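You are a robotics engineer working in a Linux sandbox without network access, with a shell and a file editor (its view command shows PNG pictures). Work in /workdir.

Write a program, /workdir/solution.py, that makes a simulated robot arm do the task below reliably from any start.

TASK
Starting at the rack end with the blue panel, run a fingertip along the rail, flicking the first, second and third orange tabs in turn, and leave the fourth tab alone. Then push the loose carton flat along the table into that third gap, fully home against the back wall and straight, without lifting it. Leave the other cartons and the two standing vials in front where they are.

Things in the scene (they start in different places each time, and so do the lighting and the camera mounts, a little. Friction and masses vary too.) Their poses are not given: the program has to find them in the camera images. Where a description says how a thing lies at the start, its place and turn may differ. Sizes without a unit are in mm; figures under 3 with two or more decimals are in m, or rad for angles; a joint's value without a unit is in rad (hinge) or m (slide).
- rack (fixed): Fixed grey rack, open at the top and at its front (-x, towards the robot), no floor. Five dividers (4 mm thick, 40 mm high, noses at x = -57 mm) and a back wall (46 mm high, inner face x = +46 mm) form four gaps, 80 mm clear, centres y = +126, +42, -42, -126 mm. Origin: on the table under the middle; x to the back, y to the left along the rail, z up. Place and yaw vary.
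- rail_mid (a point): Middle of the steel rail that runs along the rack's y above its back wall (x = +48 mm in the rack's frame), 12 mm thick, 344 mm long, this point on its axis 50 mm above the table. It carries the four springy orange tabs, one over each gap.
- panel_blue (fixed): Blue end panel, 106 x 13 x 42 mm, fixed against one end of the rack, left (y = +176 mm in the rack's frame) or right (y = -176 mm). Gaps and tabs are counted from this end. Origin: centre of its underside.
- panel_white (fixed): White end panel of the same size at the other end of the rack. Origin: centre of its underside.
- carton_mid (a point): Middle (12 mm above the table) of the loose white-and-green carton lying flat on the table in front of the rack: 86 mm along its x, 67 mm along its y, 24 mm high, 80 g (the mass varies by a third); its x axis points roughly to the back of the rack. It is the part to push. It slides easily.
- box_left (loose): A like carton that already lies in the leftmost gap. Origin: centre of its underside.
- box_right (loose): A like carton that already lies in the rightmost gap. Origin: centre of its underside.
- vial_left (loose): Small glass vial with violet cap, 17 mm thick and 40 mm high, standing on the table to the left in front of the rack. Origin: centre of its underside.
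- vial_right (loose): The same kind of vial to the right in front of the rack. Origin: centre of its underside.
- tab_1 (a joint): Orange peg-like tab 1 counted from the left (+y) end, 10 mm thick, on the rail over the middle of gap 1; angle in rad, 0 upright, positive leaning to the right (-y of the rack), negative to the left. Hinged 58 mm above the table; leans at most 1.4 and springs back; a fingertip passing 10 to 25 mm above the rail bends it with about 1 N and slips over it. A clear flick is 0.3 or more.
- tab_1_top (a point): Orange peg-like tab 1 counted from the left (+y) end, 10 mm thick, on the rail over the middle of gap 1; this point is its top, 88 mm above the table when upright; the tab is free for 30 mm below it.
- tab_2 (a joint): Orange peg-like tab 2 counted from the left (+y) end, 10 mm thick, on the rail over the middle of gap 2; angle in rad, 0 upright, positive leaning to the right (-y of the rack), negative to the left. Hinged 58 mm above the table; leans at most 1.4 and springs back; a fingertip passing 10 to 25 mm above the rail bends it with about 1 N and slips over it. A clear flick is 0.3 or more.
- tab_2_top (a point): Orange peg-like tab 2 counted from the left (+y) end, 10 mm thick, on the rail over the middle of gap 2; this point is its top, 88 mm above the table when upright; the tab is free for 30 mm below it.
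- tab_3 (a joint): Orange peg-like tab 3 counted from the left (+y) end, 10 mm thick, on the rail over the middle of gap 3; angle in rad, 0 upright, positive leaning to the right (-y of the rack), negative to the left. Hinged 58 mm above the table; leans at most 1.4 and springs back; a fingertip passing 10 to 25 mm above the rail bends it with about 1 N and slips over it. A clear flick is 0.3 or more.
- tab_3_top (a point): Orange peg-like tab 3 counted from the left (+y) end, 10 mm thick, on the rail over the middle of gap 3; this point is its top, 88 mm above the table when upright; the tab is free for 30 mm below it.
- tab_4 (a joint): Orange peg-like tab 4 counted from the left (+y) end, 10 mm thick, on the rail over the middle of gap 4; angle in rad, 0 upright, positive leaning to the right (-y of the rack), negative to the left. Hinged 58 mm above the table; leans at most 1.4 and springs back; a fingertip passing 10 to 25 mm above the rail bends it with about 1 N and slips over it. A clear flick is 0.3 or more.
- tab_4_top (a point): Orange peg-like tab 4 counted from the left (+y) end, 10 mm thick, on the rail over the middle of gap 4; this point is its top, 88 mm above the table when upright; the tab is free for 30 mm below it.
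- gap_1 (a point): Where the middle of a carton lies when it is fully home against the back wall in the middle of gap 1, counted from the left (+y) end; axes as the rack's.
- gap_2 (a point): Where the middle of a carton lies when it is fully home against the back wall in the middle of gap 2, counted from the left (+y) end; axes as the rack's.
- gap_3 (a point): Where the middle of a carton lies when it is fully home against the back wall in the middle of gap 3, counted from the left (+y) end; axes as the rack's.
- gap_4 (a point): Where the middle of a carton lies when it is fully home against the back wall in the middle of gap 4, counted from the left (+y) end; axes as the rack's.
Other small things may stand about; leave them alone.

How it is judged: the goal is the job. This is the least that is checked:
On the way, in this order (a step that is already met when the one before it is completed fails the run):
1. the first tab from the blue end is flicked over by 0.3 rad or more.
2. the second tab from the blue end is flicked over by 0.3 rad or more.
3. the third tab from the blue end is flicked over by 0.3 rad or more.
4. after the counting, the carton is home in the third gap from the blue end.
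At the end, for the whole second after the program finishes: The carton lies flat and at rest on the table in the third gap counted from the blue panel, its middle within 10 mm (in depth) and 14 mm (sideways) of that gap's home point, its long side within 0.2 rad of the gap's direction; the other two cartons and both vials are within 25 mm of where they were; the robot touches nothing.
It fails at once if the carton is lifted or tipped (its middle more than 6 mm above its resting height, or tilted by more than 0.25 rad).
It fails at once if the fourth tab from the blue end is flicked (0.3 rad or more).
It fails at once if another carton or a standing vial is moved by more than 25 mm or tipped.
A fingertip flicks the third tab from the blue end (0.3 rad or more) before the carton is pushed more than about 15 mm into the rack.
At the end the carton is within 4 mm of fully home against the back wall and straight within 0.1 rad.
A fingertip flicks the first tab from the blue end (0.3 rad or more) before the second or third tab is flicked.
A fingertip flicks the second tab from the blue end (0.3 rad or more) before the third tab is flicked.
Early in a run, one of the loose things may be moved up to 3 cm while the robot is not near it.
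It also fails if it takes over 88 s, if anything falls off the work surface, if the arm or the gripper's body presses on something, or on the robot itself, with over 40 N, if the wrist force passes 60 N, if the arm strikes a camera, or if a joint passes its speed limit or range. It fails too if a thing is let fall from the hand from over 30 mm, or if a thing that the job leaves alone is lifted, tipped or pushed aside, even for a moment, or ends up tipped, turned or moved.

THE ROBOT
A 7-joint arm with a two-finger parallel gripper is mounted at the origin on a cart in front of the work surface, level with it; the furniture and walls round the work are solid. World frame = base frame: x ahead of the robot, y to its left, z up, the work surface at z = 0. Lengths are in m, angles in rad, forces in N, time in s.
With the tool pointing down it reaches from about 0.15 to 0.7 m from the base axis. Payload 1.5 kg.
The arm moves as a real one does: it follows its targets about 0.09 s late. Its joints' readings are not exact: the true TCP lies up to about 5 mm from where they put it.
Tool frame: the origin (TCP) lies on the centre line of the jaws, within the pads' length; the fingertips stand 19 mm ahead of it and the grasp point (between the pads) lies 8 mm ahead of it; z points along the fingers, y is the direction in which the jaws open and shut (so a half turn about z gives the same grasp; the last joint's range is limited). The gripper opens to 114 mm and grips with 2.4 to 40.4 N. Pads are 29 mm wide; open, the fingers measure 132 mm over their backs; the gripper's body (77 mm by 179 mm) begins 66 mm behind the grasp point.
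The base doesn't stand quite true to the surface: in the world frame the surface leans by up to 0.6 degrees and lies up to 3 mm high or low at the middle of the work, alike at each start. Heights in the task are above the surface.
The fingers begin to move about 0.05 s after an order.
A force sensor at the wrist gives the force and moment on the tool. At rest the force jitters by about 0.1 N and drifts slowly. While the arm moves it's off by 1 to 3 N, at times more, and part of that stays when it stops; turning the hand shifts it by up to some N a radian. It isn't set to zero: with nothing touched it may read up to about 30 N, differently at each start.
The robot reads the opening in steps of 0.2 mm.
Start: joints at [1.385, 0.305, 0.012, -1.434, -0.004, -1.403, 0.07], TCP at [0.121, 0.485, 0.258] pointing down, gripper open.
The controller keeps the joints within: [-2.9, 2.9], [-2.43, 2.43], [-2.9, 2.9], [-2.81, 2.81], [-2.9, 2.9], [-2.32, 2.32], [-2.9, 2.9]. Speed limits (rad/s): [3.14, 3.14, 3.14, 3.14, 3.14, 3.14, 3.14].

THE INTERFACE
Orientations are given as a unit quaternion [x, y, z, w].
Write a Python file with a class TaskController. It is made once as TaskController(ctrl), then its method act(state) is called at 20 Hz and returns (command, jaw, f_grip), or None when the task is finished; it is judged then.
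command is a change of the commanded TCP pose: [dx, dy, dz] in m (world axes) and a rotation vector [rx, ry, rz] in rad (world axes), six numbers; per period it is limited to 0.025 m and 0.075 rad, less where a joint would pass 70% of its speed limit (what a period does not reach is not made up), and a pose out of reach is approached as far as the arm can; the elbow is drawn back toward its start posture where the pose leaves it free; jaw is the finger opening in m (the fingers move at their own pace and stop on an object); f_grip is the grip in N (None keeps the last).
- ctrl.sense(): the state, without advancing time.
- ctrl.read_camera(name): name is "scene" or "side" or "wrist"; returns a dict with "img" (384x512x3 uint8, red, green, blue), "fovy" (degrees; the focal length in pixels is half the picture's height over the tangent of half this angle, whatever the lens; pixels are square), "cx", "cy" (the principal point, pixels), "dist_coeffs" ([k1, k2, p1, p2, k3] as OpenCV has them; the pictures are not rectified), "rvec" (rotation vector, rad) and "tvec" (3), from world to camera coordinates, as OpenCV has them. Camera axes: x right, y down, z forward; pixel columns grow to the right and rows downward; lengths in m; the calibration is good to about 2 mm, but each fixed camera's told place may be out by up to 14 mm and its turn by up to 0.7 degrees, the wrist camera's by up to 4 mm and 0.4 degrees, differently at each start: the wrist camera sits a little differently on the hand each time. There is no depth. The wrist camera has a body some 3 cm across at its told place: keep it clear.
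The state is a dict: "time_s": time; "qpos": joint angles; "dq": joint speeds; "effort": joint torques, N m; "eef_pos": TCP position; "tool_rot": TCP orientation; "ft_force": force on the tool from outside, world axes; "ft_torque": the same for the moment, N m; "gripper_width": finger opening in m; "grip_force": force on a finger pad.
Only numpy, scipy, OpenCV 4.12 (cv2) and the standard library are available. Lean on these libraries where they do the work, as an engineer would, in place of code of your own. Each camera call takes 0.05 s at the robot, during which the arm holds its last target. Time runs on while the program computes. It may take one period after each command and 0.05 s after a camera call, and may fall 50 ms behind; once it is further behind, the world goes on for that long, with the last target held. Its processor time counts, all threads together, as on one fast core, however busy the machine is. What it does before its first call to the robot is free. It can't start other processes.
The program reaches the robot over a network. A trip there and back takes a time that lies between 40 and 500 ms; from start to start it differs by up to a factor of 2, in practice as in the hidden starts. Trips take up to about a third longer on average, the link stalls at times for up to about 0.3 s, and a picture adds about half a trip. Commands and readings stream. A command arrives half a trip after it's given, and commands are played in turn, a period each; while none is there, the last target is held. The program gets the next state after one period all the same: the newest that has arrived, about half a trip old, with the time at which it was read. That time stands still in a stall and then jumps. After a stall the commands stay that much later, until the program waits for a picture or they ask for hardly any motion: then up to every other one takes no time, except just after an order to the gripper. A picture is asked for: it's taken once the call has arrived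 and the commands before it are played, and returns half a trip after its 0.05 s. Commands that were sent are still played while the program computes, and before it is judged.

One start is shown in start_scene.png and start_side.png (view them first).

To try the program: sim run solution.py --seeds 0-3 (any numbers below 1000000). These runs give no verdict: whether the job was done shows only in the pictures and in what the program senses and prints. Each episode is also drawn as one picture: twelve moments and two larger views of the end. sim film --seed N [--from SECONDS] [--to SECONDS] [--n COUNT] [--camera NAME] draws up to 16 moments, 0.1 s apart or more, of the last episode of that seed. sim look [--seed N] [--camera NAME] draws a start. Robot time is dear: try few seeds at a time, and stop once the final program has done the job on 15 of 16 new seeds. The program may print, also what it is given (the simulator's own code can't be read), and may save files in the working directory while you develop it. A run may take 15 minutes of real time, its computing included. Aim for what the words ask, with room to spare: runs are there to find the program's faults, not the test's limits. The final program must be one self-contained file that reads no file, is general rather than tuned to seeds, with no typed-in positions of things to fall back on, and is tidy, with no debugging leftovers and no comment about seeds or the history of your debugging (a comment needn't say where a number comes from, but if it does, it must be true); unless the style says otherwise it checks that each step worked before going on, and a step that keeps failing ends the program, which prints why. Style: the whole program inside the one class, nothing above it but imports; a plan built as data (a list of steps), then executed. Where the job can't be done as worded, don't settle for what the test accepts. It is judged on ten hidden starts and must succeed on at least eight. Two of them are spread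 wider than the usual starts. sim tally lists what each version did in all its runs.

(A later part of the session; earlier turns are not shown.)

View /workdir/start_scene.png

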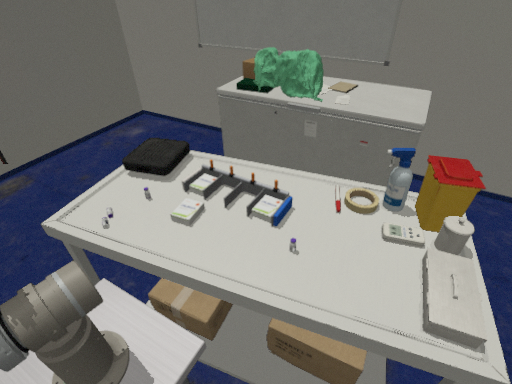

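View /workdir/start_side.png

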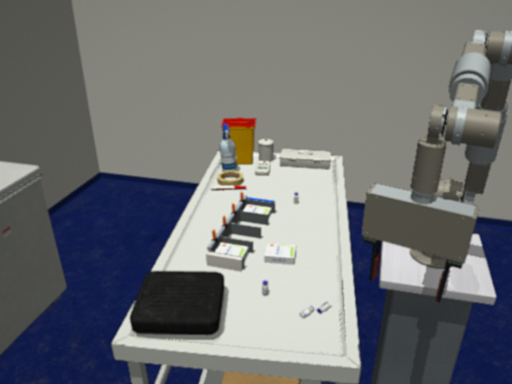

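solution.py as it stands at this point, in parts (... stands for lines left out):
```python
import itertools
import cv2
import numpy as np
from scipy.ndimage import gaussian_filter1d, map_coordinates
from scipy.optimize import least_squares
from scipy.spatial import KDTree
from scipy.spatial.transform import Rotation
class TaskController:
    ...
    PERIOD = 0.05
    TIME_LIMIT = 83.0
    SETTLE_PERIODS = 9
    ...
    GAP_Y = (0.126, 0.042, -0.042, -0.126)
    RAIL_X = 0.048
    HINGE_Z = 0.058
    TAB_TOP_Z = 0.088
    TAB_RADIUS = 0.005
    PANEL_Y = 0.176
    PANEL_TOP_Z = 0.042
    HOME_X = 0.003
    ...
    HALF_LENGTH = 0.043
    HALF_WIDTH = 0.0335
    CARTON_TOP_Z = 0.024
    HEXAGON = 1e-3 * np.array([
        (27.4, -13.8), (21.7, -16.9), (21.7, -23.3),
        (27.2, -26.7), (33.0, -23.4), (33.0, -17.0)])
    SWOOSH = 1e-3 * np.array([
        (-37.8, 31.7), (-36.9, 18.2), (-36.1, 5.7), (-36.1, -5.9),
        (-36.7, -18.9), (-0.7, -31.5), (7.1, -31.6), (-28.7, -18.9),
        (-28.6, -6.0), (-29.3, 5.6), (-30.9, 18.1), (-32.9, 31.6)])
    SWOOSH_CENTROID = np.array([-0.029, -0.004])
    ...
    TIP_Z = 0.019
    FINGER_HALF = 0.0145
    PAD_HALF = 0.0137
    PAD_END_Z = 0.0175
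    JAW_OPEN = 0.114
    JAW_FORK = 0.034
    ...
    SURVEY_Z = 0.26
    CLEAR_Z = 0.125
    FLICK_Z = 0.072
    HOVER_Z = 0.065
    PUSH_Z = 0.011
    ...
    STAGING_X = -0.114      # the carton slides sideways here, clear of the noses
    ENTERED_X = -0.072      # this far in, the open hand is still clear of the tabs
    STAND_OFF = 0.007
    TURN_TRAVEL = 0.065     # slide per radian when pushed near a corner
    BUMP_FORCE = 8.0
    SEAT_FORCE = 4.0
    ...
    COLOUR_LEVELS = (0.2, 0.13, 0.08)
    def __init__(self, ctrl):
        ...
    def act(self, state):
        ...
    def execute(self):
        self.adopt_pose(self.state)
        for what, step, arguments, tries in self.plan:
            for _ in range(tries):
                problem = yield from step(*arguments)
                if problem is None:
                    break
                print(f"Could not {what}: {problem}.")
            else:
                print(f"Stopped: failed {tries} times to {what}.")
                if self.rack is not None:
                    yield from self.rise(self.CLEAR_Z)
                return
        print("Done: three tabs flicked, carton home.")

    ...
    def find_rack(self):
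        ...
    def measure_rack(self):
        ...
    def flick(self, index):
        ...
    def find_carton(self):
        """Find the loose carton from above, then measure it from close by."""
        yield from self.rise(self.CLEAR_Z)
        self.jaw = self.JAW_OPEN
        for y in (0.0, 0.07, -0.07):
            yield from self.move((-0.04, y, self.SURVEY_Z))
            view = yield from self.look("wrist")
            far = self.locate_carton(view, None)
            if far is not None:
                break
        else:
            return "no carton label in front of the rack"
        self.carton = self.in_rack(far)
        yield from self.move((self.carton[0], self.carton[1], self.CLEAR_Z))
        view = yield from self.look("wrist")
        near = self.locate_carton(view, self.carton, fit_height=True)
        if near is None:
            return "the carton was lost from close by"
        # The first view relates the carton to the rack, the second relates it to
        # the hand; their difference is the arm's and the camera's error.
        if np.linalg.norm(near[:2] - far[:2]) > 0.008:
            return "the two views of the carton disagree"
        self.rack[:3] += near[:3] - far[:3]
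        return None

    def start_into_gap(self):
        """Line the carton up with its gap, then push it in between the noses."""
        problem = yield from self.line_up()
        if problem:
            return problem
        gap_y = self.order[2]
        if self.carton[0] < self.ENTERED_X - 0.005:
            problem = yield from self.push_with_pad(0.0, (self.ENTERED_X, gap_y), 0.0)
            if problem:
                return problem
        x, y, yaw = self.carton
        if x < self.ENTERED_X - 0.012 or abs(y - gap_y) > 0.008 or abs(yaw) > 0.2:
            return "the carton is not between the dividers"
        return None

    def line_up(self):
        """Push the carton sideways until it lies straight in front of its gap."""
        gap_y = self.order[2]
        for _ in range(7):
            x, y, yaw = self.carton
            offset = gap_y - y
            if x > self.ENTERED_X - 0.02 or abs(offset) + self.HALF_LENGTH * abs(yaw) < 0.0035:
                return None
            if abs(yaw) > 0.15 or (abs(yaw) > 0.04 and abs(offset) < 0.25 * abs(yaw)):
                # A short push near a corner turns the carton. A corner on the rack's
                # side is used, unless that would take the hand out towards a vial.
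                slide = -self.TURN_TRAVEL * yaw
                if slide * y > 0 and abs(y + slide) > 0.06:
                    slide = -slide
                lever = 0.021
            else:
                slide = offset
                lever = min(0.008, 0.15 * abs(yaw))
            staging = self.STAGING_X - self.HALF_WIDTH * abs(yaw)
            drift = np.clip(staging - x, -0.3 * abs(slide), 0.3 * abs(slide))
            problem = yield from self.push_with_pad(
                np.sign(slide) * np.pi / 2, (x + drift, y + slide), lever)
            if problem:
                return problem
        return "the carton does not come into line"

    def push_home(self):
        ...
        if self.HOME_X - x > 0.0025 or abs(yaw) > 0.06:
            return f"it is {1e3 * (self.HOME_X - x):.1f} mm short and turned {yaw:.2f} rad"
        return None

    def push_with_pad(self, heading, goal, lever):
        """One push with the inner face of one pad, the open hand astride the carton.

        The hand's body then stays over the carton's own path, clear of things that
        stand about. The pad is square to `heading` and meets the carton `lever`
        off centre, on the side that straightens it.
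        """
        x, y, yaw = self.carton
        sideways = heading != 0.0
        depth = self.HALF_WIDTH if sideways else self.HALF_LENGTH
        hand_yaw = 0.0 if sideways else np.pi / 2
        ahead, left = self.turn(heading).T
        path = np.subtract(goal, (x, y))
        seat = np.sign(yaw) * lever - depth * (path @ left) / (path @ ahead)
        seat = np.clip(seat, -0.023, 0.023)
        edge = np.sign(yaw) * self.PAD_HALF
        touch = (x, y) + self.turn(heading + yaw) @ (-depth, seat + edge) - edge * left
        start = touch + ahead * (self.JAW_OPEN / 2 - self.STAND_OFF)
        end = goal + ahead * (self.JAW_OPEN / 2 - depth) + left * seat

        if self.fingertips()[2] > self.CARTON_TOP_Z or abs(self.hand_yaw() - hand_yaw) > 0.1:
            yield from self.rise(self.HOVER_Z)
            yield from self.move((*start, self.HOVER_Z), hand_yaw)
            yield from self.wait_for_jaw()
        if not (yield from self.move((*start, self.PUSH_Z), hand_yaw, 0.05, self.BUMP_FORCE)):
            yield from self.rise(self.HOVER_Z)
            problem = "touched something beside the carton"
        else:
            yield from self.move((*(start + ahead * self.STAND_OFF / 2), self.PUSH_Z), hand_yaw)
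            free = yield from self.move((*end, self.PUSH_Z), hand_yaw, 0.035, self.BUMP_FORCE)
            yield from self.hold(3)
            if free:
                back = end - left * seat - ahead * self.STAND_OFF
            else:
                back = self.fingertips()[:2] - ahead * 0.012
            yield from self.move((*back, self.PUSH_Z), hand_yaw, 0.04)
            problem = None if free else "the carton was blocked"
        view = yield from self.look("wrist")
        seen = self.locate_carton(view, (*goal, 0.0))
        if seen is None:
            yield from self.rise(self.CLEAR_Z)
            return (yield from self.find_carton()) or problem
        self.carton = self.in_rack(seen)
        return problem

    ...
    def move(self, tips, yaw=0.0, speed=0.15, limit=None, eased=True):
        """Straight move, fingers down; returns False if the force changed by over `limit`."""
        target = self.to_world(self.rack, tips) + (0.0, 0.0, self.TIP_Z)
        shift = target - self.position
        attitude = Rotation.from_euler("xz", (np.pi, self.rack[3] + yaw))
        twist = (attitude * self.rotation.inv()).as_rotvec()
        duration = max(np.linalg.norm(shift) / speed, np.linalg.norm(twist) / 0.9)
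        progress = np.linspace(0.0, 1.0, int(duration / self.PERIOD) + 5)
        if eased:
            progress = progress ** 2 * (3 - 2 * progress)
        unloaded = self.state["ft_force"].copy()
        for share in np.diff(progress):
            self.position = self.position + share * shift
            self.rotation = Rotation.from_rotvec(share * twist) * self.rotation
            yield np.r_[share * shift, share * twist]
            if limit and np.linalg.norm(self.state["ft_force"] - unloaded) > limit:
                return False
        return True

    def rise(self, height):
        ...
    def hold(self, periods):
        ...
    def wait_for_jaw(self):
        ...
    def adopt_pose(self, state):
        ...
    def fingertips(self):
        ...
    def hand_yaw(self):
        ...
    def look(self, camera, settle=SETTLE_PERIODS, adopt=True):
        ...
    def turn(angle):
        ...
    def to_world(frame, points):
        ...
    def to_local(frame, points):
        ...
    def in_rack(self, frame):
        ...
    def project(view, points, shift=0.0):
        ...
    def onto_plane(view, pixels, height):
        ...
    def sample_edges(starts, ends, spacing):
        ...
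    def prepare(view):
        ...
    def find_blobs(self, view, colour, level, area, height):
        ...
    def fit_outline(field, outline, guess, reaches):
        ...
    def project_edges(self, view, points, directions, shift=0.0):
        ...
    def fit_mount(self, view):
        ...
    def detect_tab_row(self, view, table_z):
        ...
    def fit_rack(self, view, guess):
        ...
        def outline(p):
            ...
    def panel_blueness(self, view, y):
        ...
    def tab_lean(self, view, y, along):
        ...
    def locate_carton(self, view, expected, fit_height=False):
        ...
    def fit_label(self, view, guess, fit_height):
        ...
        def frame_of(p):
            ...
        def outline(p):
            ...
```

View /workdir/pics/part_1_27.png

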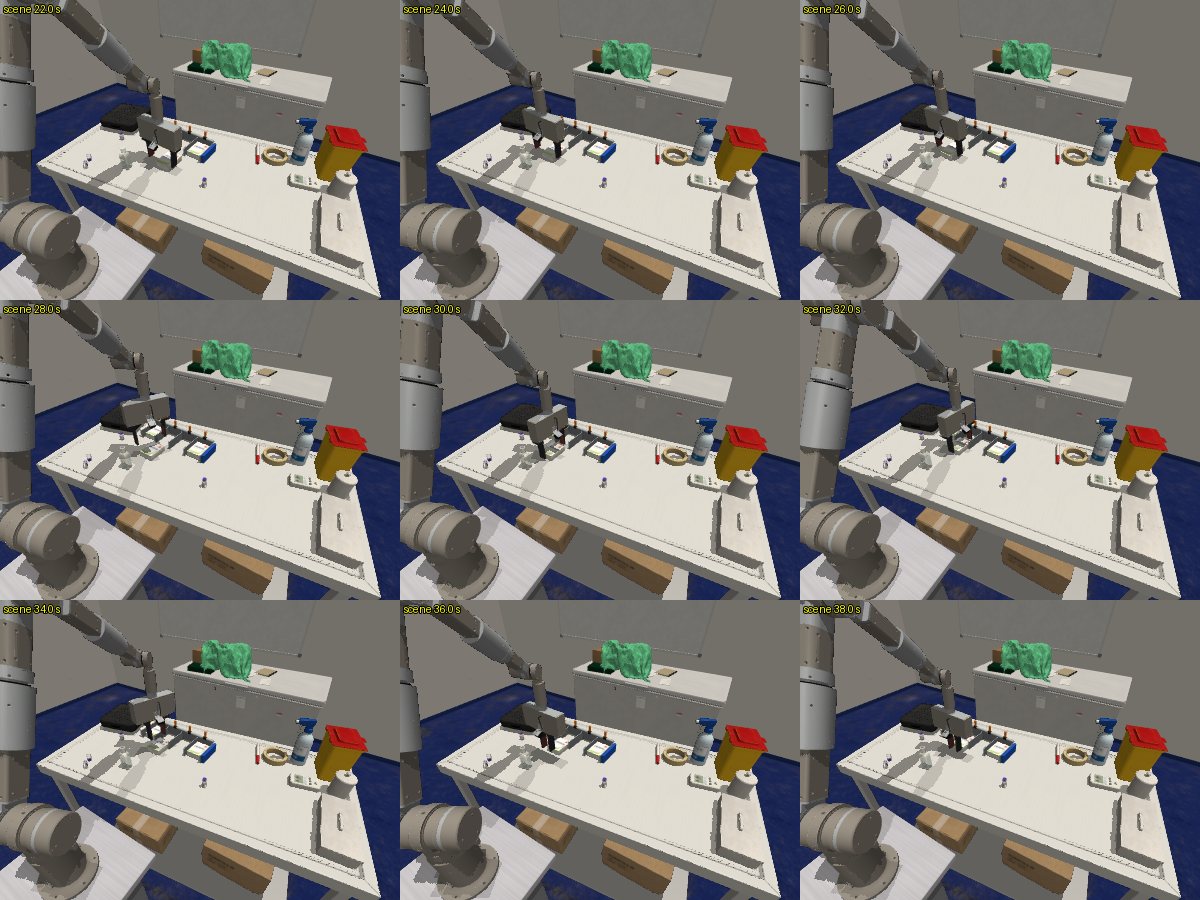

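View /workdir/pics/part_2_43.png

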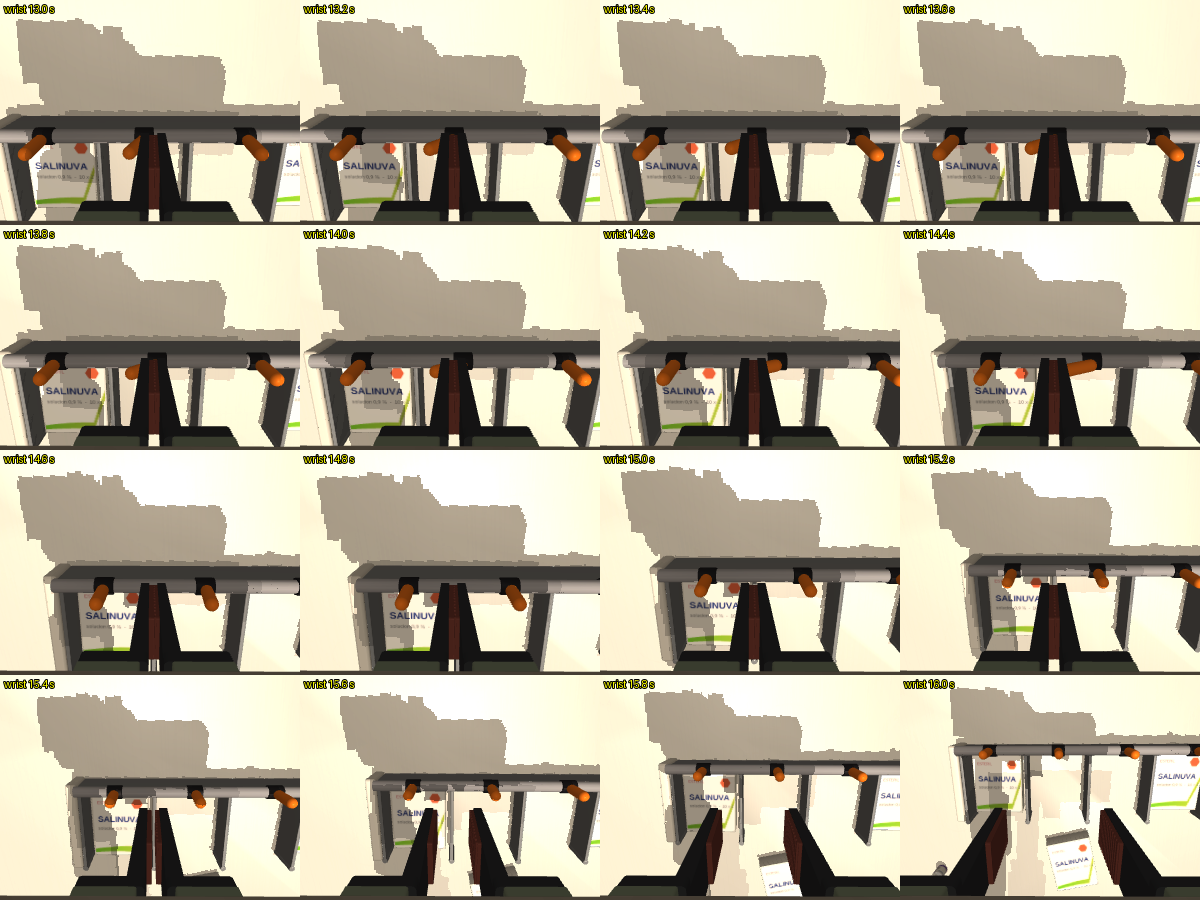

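```bash
cd /workdir; python3 - <<'E'
s=open('solution.py').read()
def rep(a,b):
    global s
    assert s.count(a)==1,a
    s=s.replace(a,b)
rep('''            yield from self.move((*(start + ahead * self.STAND_OFF / 2), self.PUSH_Z), hand_yaw)
''','')
rep("np.linalg.norm(near[:2] - far[:2]) > 0.008","np.linalg.norm(near[:3] - far[:3]) > 0.007")
rep('''        print("Done: three tabs flicked, carton home.")
''','''        x, y, yaw = self.carton
        print(f"Done: three tabs flicked; the carton is seen {1e3 * (self.HOME_X - x):.1f} mm "
              f"from the wall, {1e3 * (y - self.order[2]):.1f} mm off centre, "
              f"turned {yaw:.3f} rad.")
''')
rep('''        The hand's body then stays over the carton's own path, clear of things that
        stand about. The pad''','''        The hand's body then stays close over the carton's own path, away from things
        that stand about. The pad''')
rep('''        """Straight move, fingers down; returns False if the force changed by over `limit`."""''','''        """Straight move, fingers down; stops with False if the force changes by over `limit`."""''')
open('solution.py','w').write(s)
E
sim run solution.py --seeds 1000-1007
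```

```text
seed 1000: ran (47.79 s)
  peaks (forces smoothed over 0.04 s; joint_speed as a share of its limit): {'wrist_N': 6.85, 'joint_speed': 0.37}
  printed:
    Done: three tabs flicked; the carton is seen -0.3 mm from the wall, 0.9 mm off centre, turned 0.001 rad.
seed 1001: ran (46.64 s)
  peaks (forces smoothed over 0.04 s; joint_speed as a share of its limit): {'wrist_N': 7.0, 'joint_speed': 0.39}
  printed:
    Done: three tabs flicked; the carton is seen 0.4 mm from the wall, 1.7 mm off centre, turned 0.007 rad.
seed 1002: ran (47.4 s)
  peaks (forces smoothed over 0.04 s; joint_speed as a share of its limit): {'wrist_N': 8.1, 'joint_speed': 0.37}
  printed:
    Done: three tabs flicked; the carton is seen 0.6 mm from the wall, 0.9 mm off centre, turned 0.001 rad.
seed 1003: ran (47.13 s)
  peaks (forces smoothed over 0.04 s; joint_speed as a share of its limit): {'wrist_N': 7.58, 'joint_speed': 0.38}
  printed:
    Done: three tabs flicked; the carton is seen 0.2 mm from the wall, 2.7 mm off centre, turned 0.006 rad.
seed 1004: ran (48.16 s)
  peaks (forces smoothed over 0.04 s; joint_speed as a share of its limit): {'wrist_N': 6.94, 'joint_speed': 0.37}
  printed:
    Done: three tabs flicked; the carton is seen 0.4 mm from the wall, 1.3 mm off centre, turned 0.004 rad.
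seed 1005: ran (48.68 s)
  peaks (forces smoothed over 0.04 s; joint_speed as a share of its limit): {'wrist_N': 7.28, 'joint_speed': 0.37}
  printed:
    Done: three tabs flicked; the carton is seen -0.3 mm from the wall, 0.4 mm off centre, turned -0.000 rad.
seed 1006: ran (45.13 s)
  peaks (forces smoothed over 0.04 s; joint_speed as a share of its limit): {'wrist_N': 7.39, 'joint_speed': 0.37}
  printed:
    Done: three tabs flicked; the carton is seen -0.1 mm from the wall, 0.2 mm off centre, turned 0.003 rad.
seed 1007: ran (45.75 s)
  peaks (forces smoothed over 0.04 s; joint_speed as a share of its limit): {'wrist_N': 7.68, 'joint_speed': 0.37}
  printed:
    Done: three tabs flicked; the carton is seen 0.1 mm from the wall, 0.3 mm off centre, turned -0.001 rad.
seed 1000 drawn, picture: /workdir/pics/film_23_1000.png
seed 1001 drawn, picture: /workdir/pics/film_23_1001.png
seed 1002 drawn, picture: /workdir/pics/film_23_1002.png
seed 1003 drawn, picture: /workdir/pics/film_23_1003.png
seed 1004 drawn, picture: /workdir/pics/film_23_1004.png
seed 1005 drawn, picture: /workdir/pics/film_23_1005.png
seed 1006 drawn, picture: /workdir/pics/film_23_1006.png
seed 1007 drawn, picture: /workdir/pics/film_23_1007.png
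8 run
```

```bash
cd /workdir; cat > dev/chk.py <<'E'
import sys,subprocess,glob,cv2,numpy as np
rows=[]
for s in sys.argv[1:]:
    p=subprocess.run(['sim','film','--seed',s,'--n','2','--camera','scene'],capture_output=True,text=True).stdout.split()[-1]
    im=cv2.imread(p); h,w=im.shape[:2]; w=h*4//3
    cr=lambda a:cv2.resize(a[int(h*.34):int(h*.76),int(w*.17):int(w*.68)],(430,265),interpolation=cv2.INTER_CUBIC)
    a,b=cr(im[:,:w]),cr(im[:,w:2*w])
    f=cv2.imread(sorted(glob.glob(f'pics/film_*_{s}.png'))[-1])
    r=np.hstack([a,b,np.clip(cv2.absdiff(a,b)*3.,0,255).astype(np.uint8),cv2.resize(f[675:1045,:600],(430,265),interpolation=cv2.INTER_AREA)]); cv2.putText(r,s,(5,255),0,.7,(0,0,255),2); rows.append(r)
print(im.shape); cv2.imwrite('m.png',np.vstack(rows))
E
python3 dev/chk.py $(seq 1000 1007)
```

View /workdir/m.png

```text
(450, 1200, 3)
```

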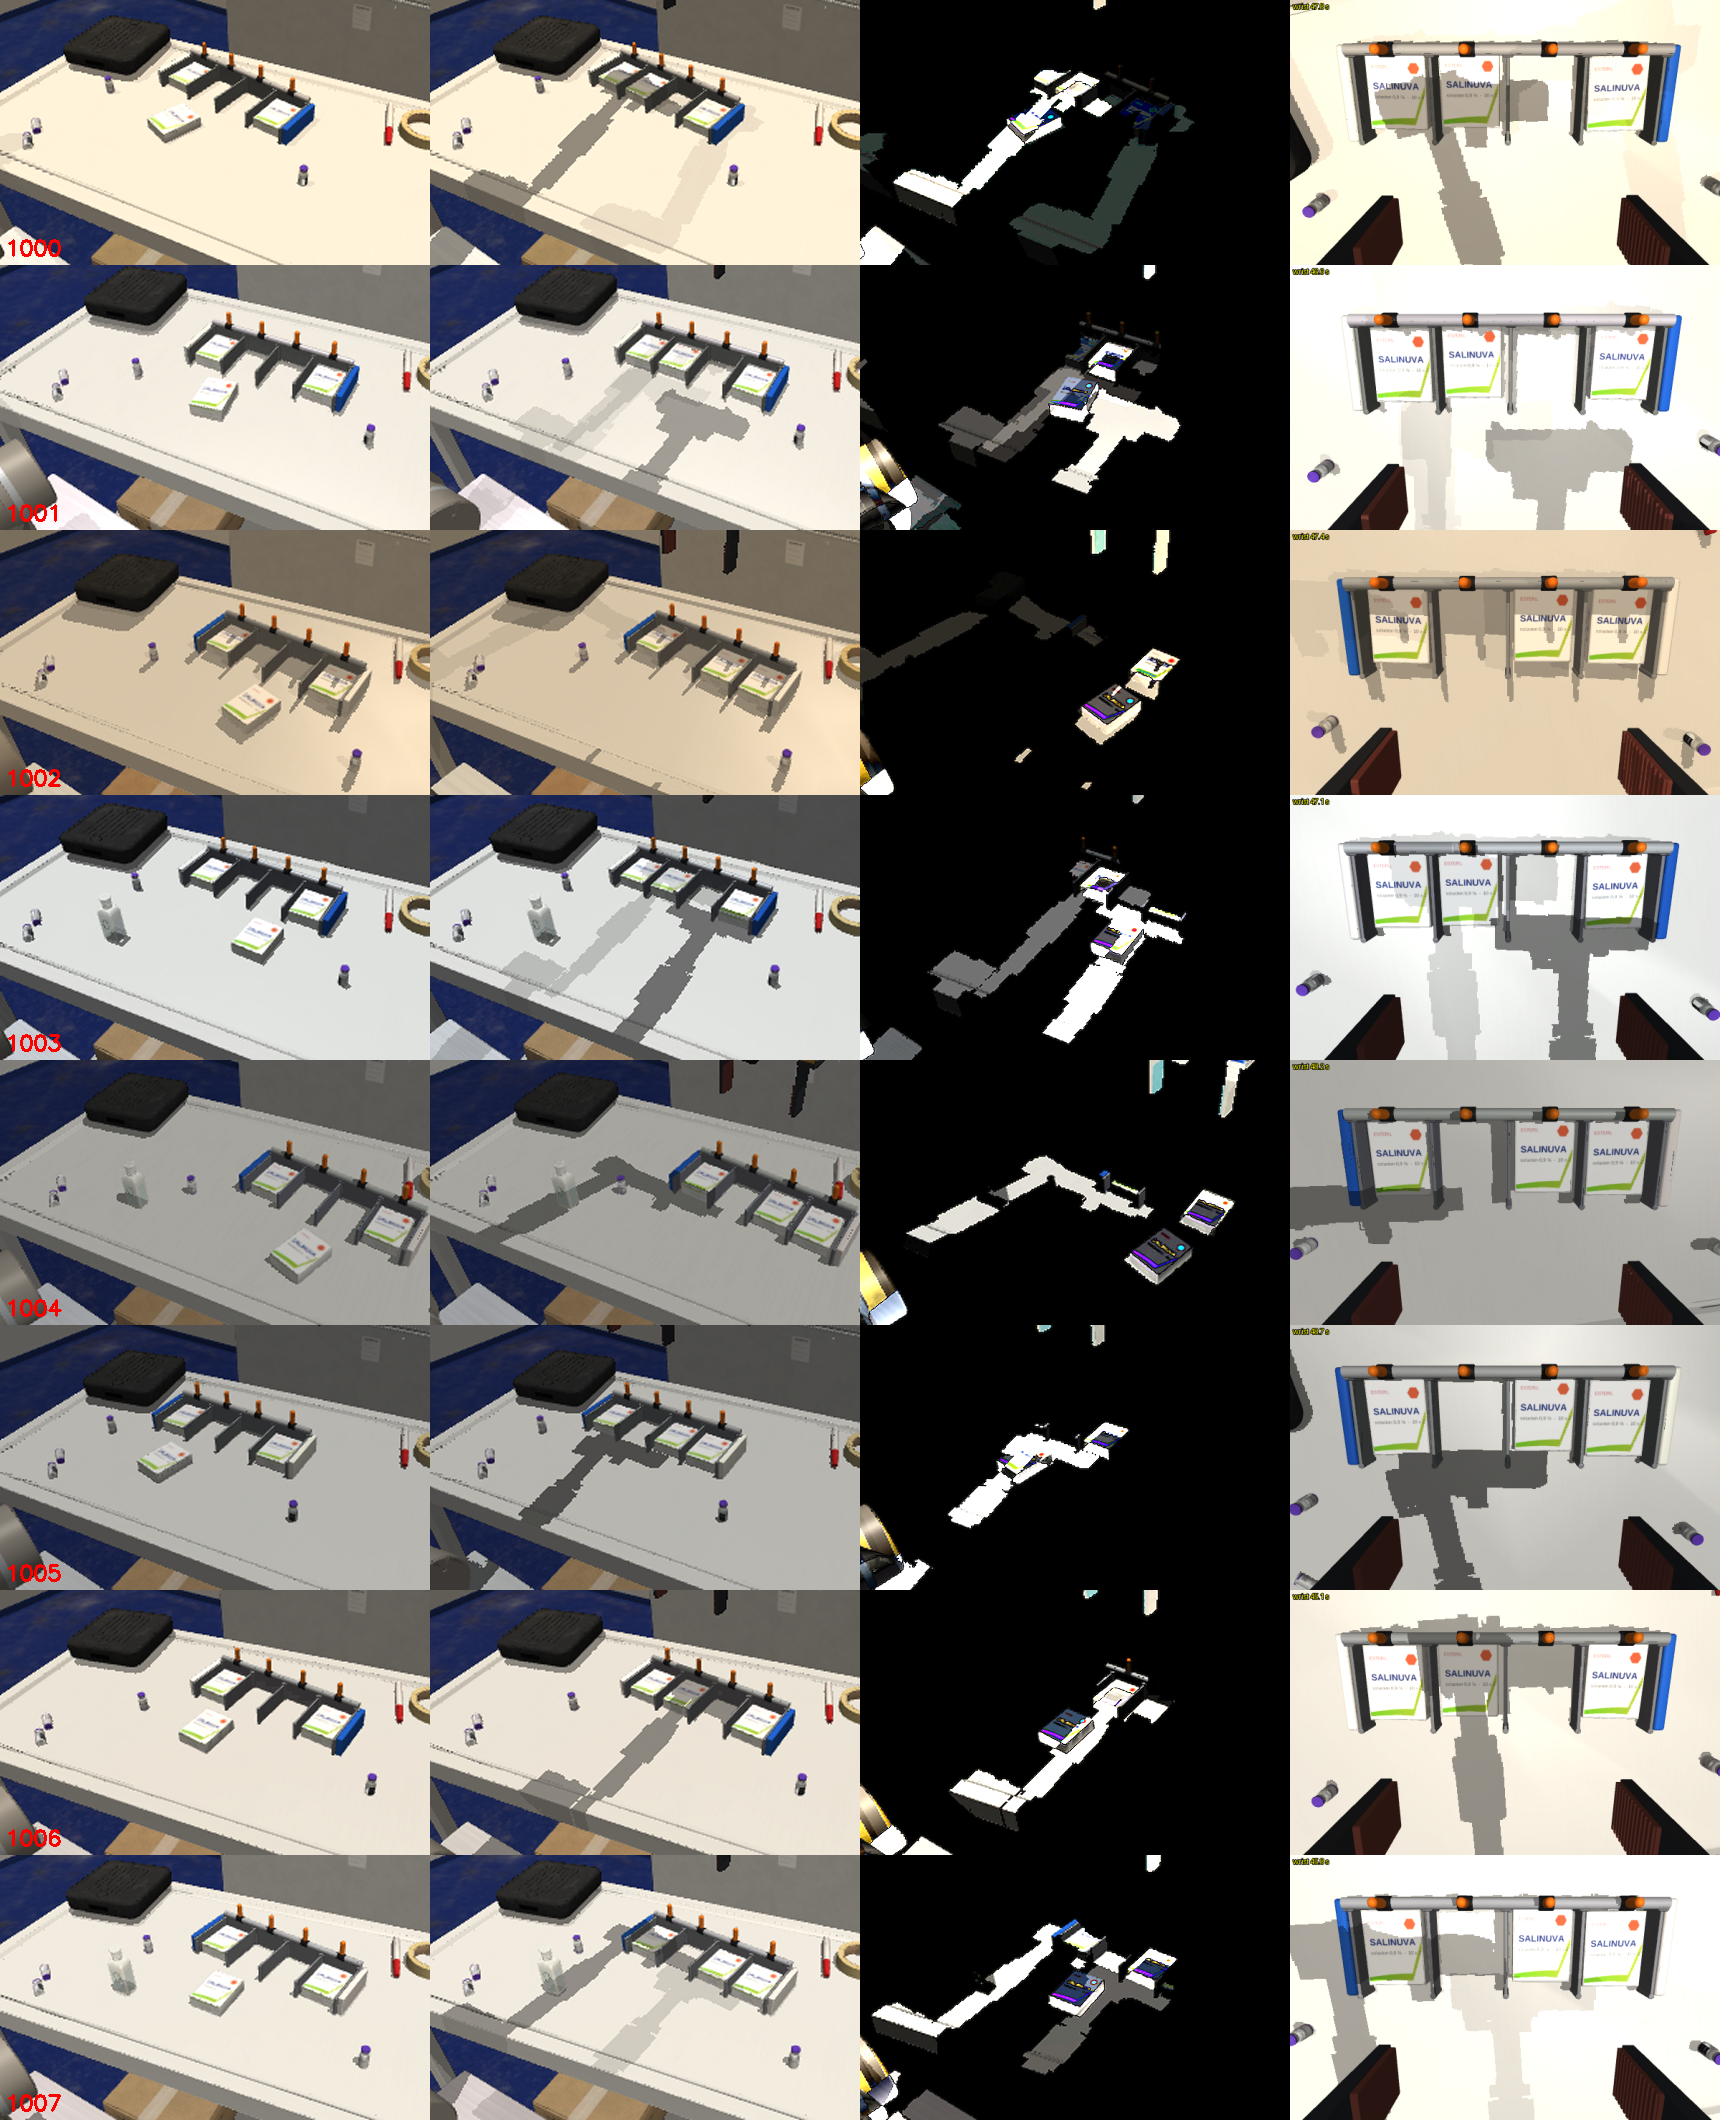

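```bash
cd /workdir; sim run solution.py --seeds 1008-1015 | grep -v drawn; python3 dev/chk.py $(seq 1008 1015); sim tally
```

View /workdir/m.png

```text
seed 1008: ran (44.53 s)
  peaks (forces smoothed over 0.04 s; joint_speed as a share of its limit): {'wrist_N': 7.37, 'joint_speed': 0.39}
  printed:
    Done: three tabs flicked; the carton is seen 0.4 mm from the wall, 2.2 mm off centre, turned 0.004 rad.
seed 1009: ran (46.12 s)
  peaks (forces smoothed over 0.04 s; joint_speed as a share of its limit): {'wrist_N': 7.6, 'joint_speed': 0.36}
  printed:
    Done: three tabs flicked; the carton is seen 0.5 mm from the wall, 0.9 mm off centre, turned 0.003 rad.
seed 1010: ran (45.57 s)
  peaks (forces smoothed over 0.04 s; joint_speed as a share of its limit): {'wrist_N': 9.23, 'joint_speed': 0.38}
  printed:
    Done: three tabs flicked; the carton is seen -0.1 mm from the wall, 0.9 mm off centre, turned -0.001 rad.
seed 1011: ran (44.11 s)
  peaks (forces smoothed over 0.04 s; joint_speed as a share of its limit): {'wrist_N': 6.91, 'joint_speed': 0.39}
  printed:
    Done: three tabs flicked; the carton is seen -0.0 mm from the wall, 0.6 mm off centre, turned 0.000 rad.
seed 1012: ran (45.09 s)
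  peaks (forces smoothed over 0.04 s; joint_speed as a share of its limit): {'wrist_N': 7.86, 'joint_speed': 0.36}
  printed:
    Done: three tabs flicked; the carton is seen 0.2 mm from the wall, 2.2 mm off centre, turned 0.005 rad.
seed 1013: ran (47.48 s)
  peaks (forces smoothed over 0.04 s; joint_speed as a share of its limit): {'wrist_N': 6.85, 'joint_speed': 0.38}
  printed:
    Done: three tabs flicked; the carton is seen -0.1 mm from the wall, 0.4 mm off centre, turned 0.001 rad.
seed 1014: ran (48.17 s)
  peaks (forces smoothed over 0.04 s; joint_speed as a share of its limit): {'wrist_N': 7.16, 'joint_speed': 0.36}
  printed:
    Done: three tabs flicked; the carton is seen 0.1 mm from the wall, 1.8 mm off centre, turned 0.003 rad.
seed 1015: ran (48.5 s)
  peaks (forces smoothed over 0.04 s; joint_speed as a share of its limit): {'wrist_N': 7.45, 'joint_speed': 0.39}
  printed:
    Done: three tabs flicked; the carton is seen 0.0 mm from the wall, 0.5 mm off centre, turned 0.001 rad.
8 run
(450, 1200, 3)
version 1, dev/p0.py: 1 runs, on seeds 0; peak wrist force 1 N, highest fall 0 mm, largest shift of a thing to be left alone 0 mm
version 2, dev/p1.py: 4 runs, on seeds 0,5,8-9; peak wrist force 1 N, highest fall 0 mm, largest shift of a thing to be left alone 0 mm
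version 3, dev/run_touch.py: 1 runs, on seeds 5; peak wrist force 11 N, highest fall 0 mm, largest shift of a thing to be left alone 0 mm
version 4, dev/run_log.py: 2 runs, on seeds 8-9; peak wrist force 8 N, highest fall 0 mm, largest shift of a thing to be left alone 0 mm
version 5, dev/run_log.py: 4 runs, on seeds 25,27,43,51; peak wrist force 8 N, highest fall 0 mm, largest shift of a thing to be left alone 0 mm
version 6, dev/run_mess.py: 2 runs, on seeds 9,51; peak wrist force 8 N, highest fall 0 mm, largest shift of a thing to be left alone 0 mm
version 7, dev/run_mess.py: 1 runs, on seeds 43; peak wrist force 7 N, highest fall 0 mm, largest shift of a thing to be left alone 0 mm
version 8, solution.py as it stands: 16 runs, on seeds 1000-1015; peak wrist force 9 N, highest fall 0 mm, largest shift of a thing to be left alone 0 mm
```

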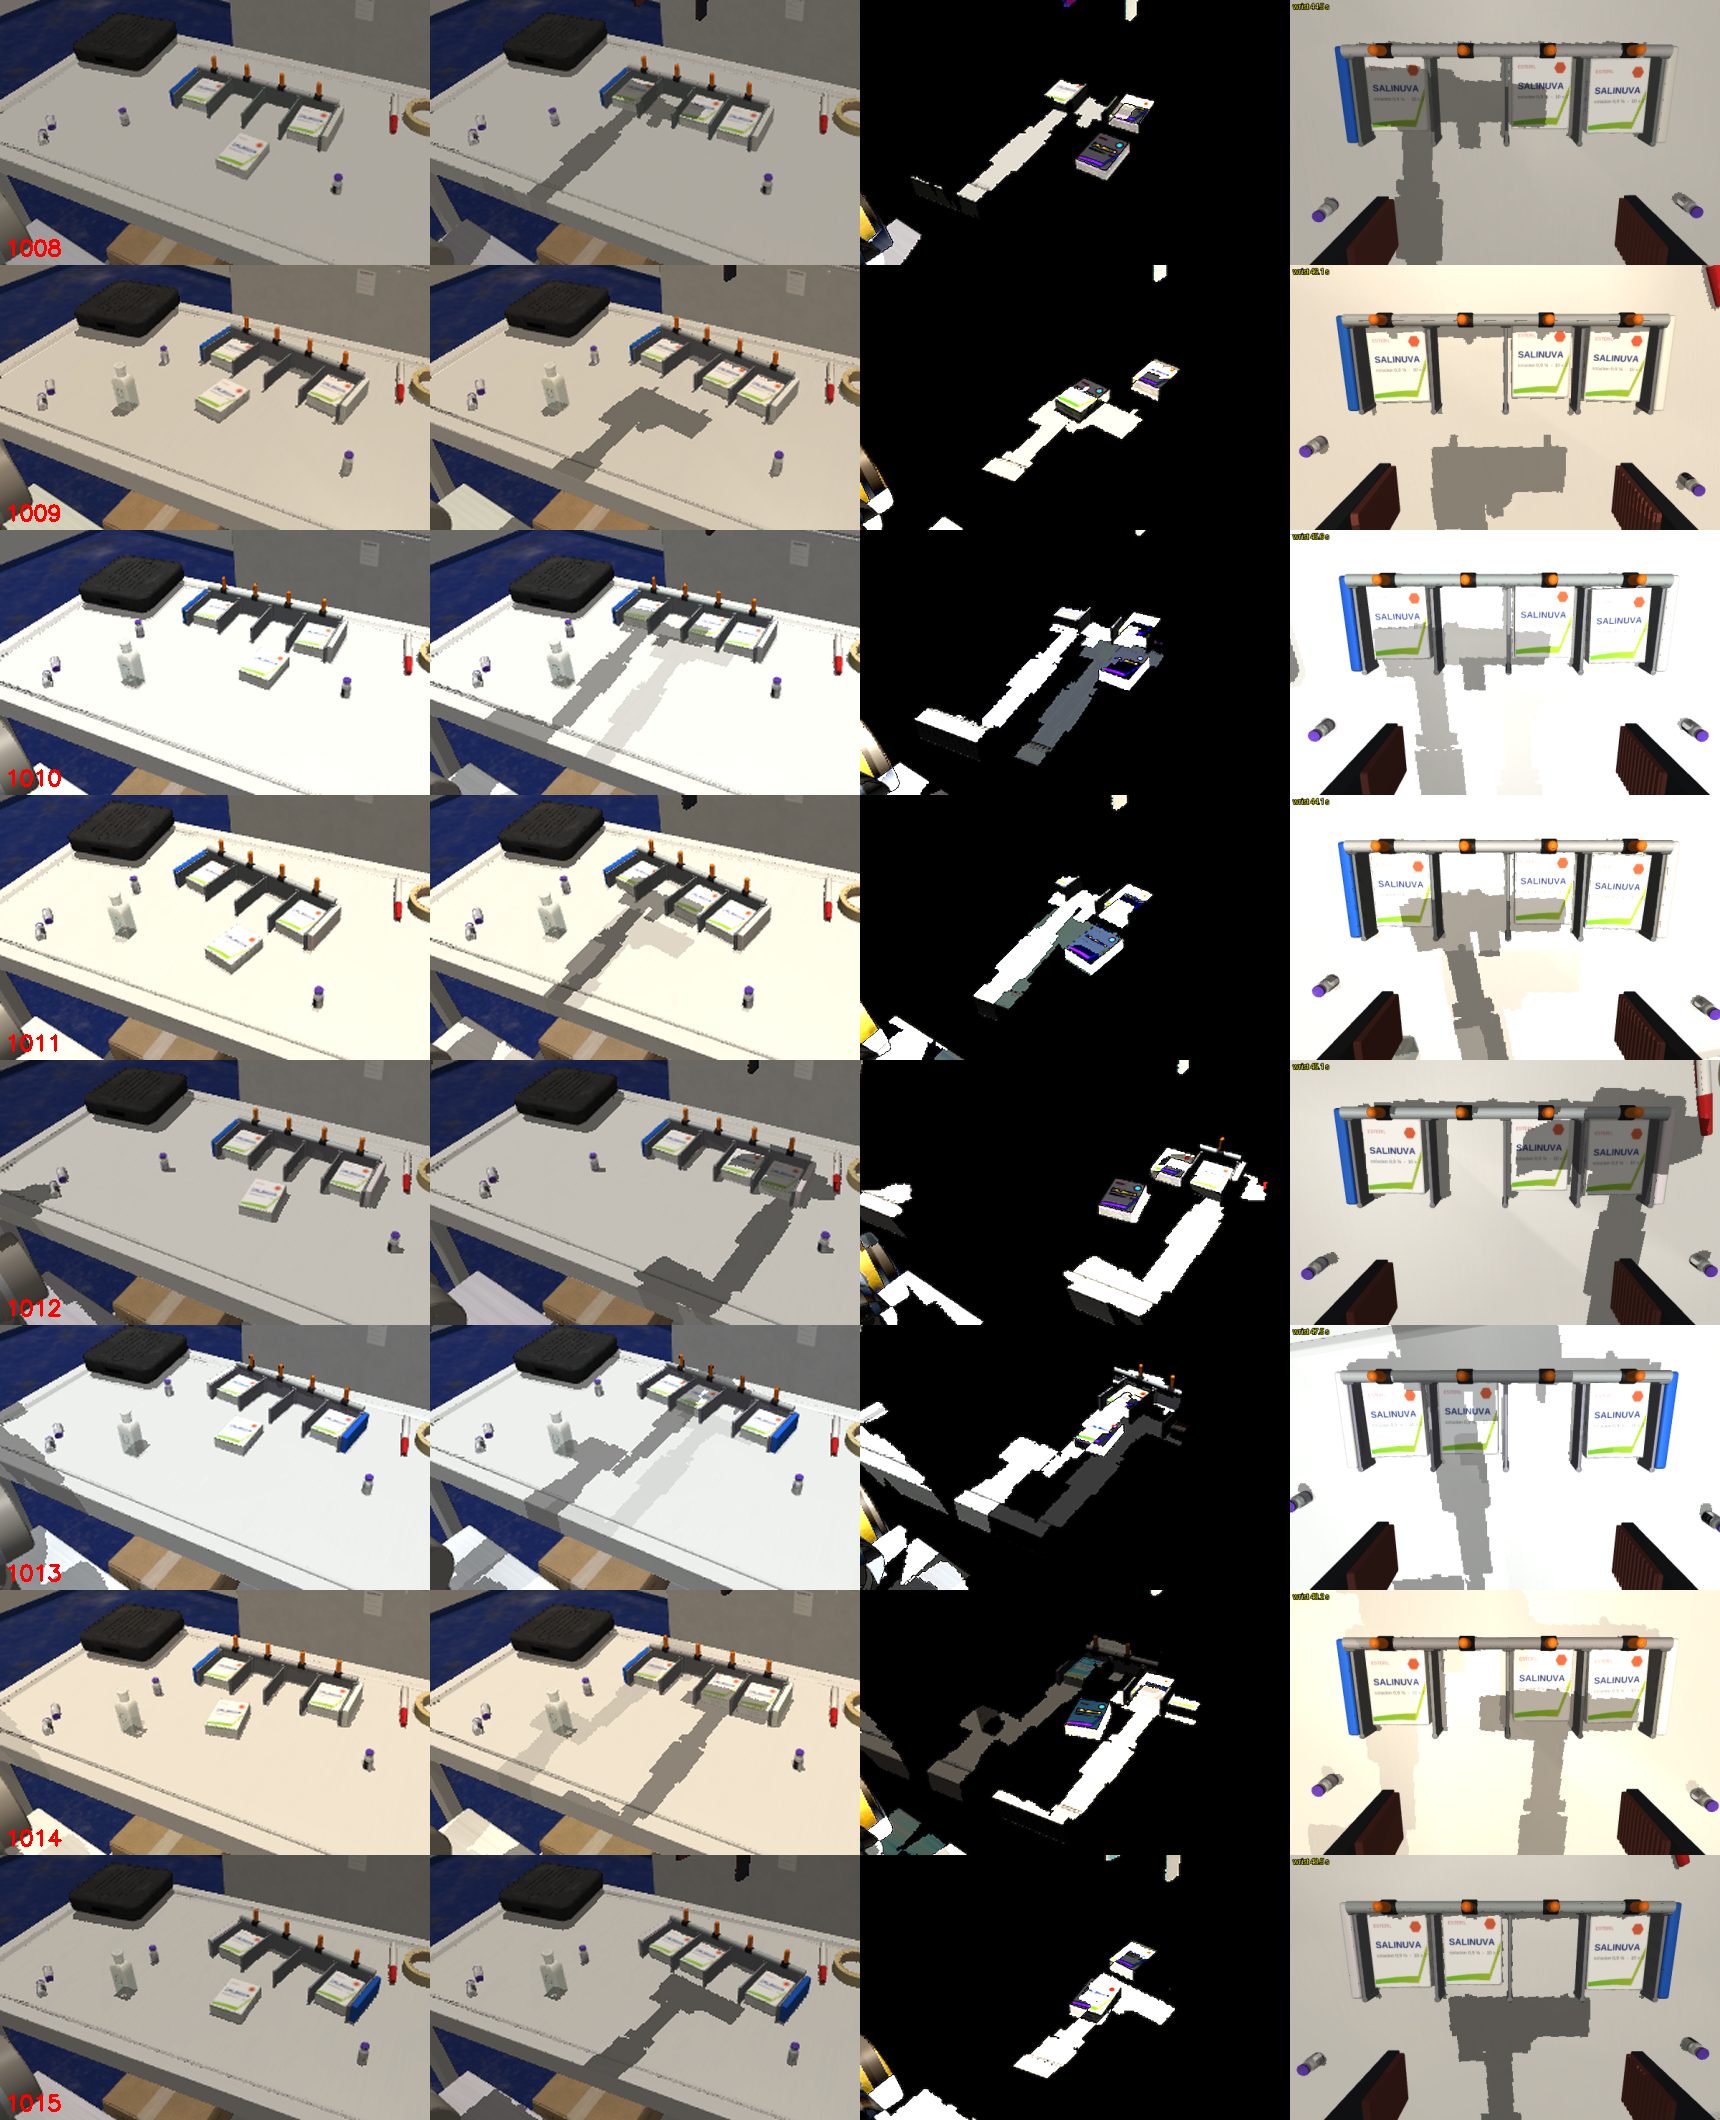

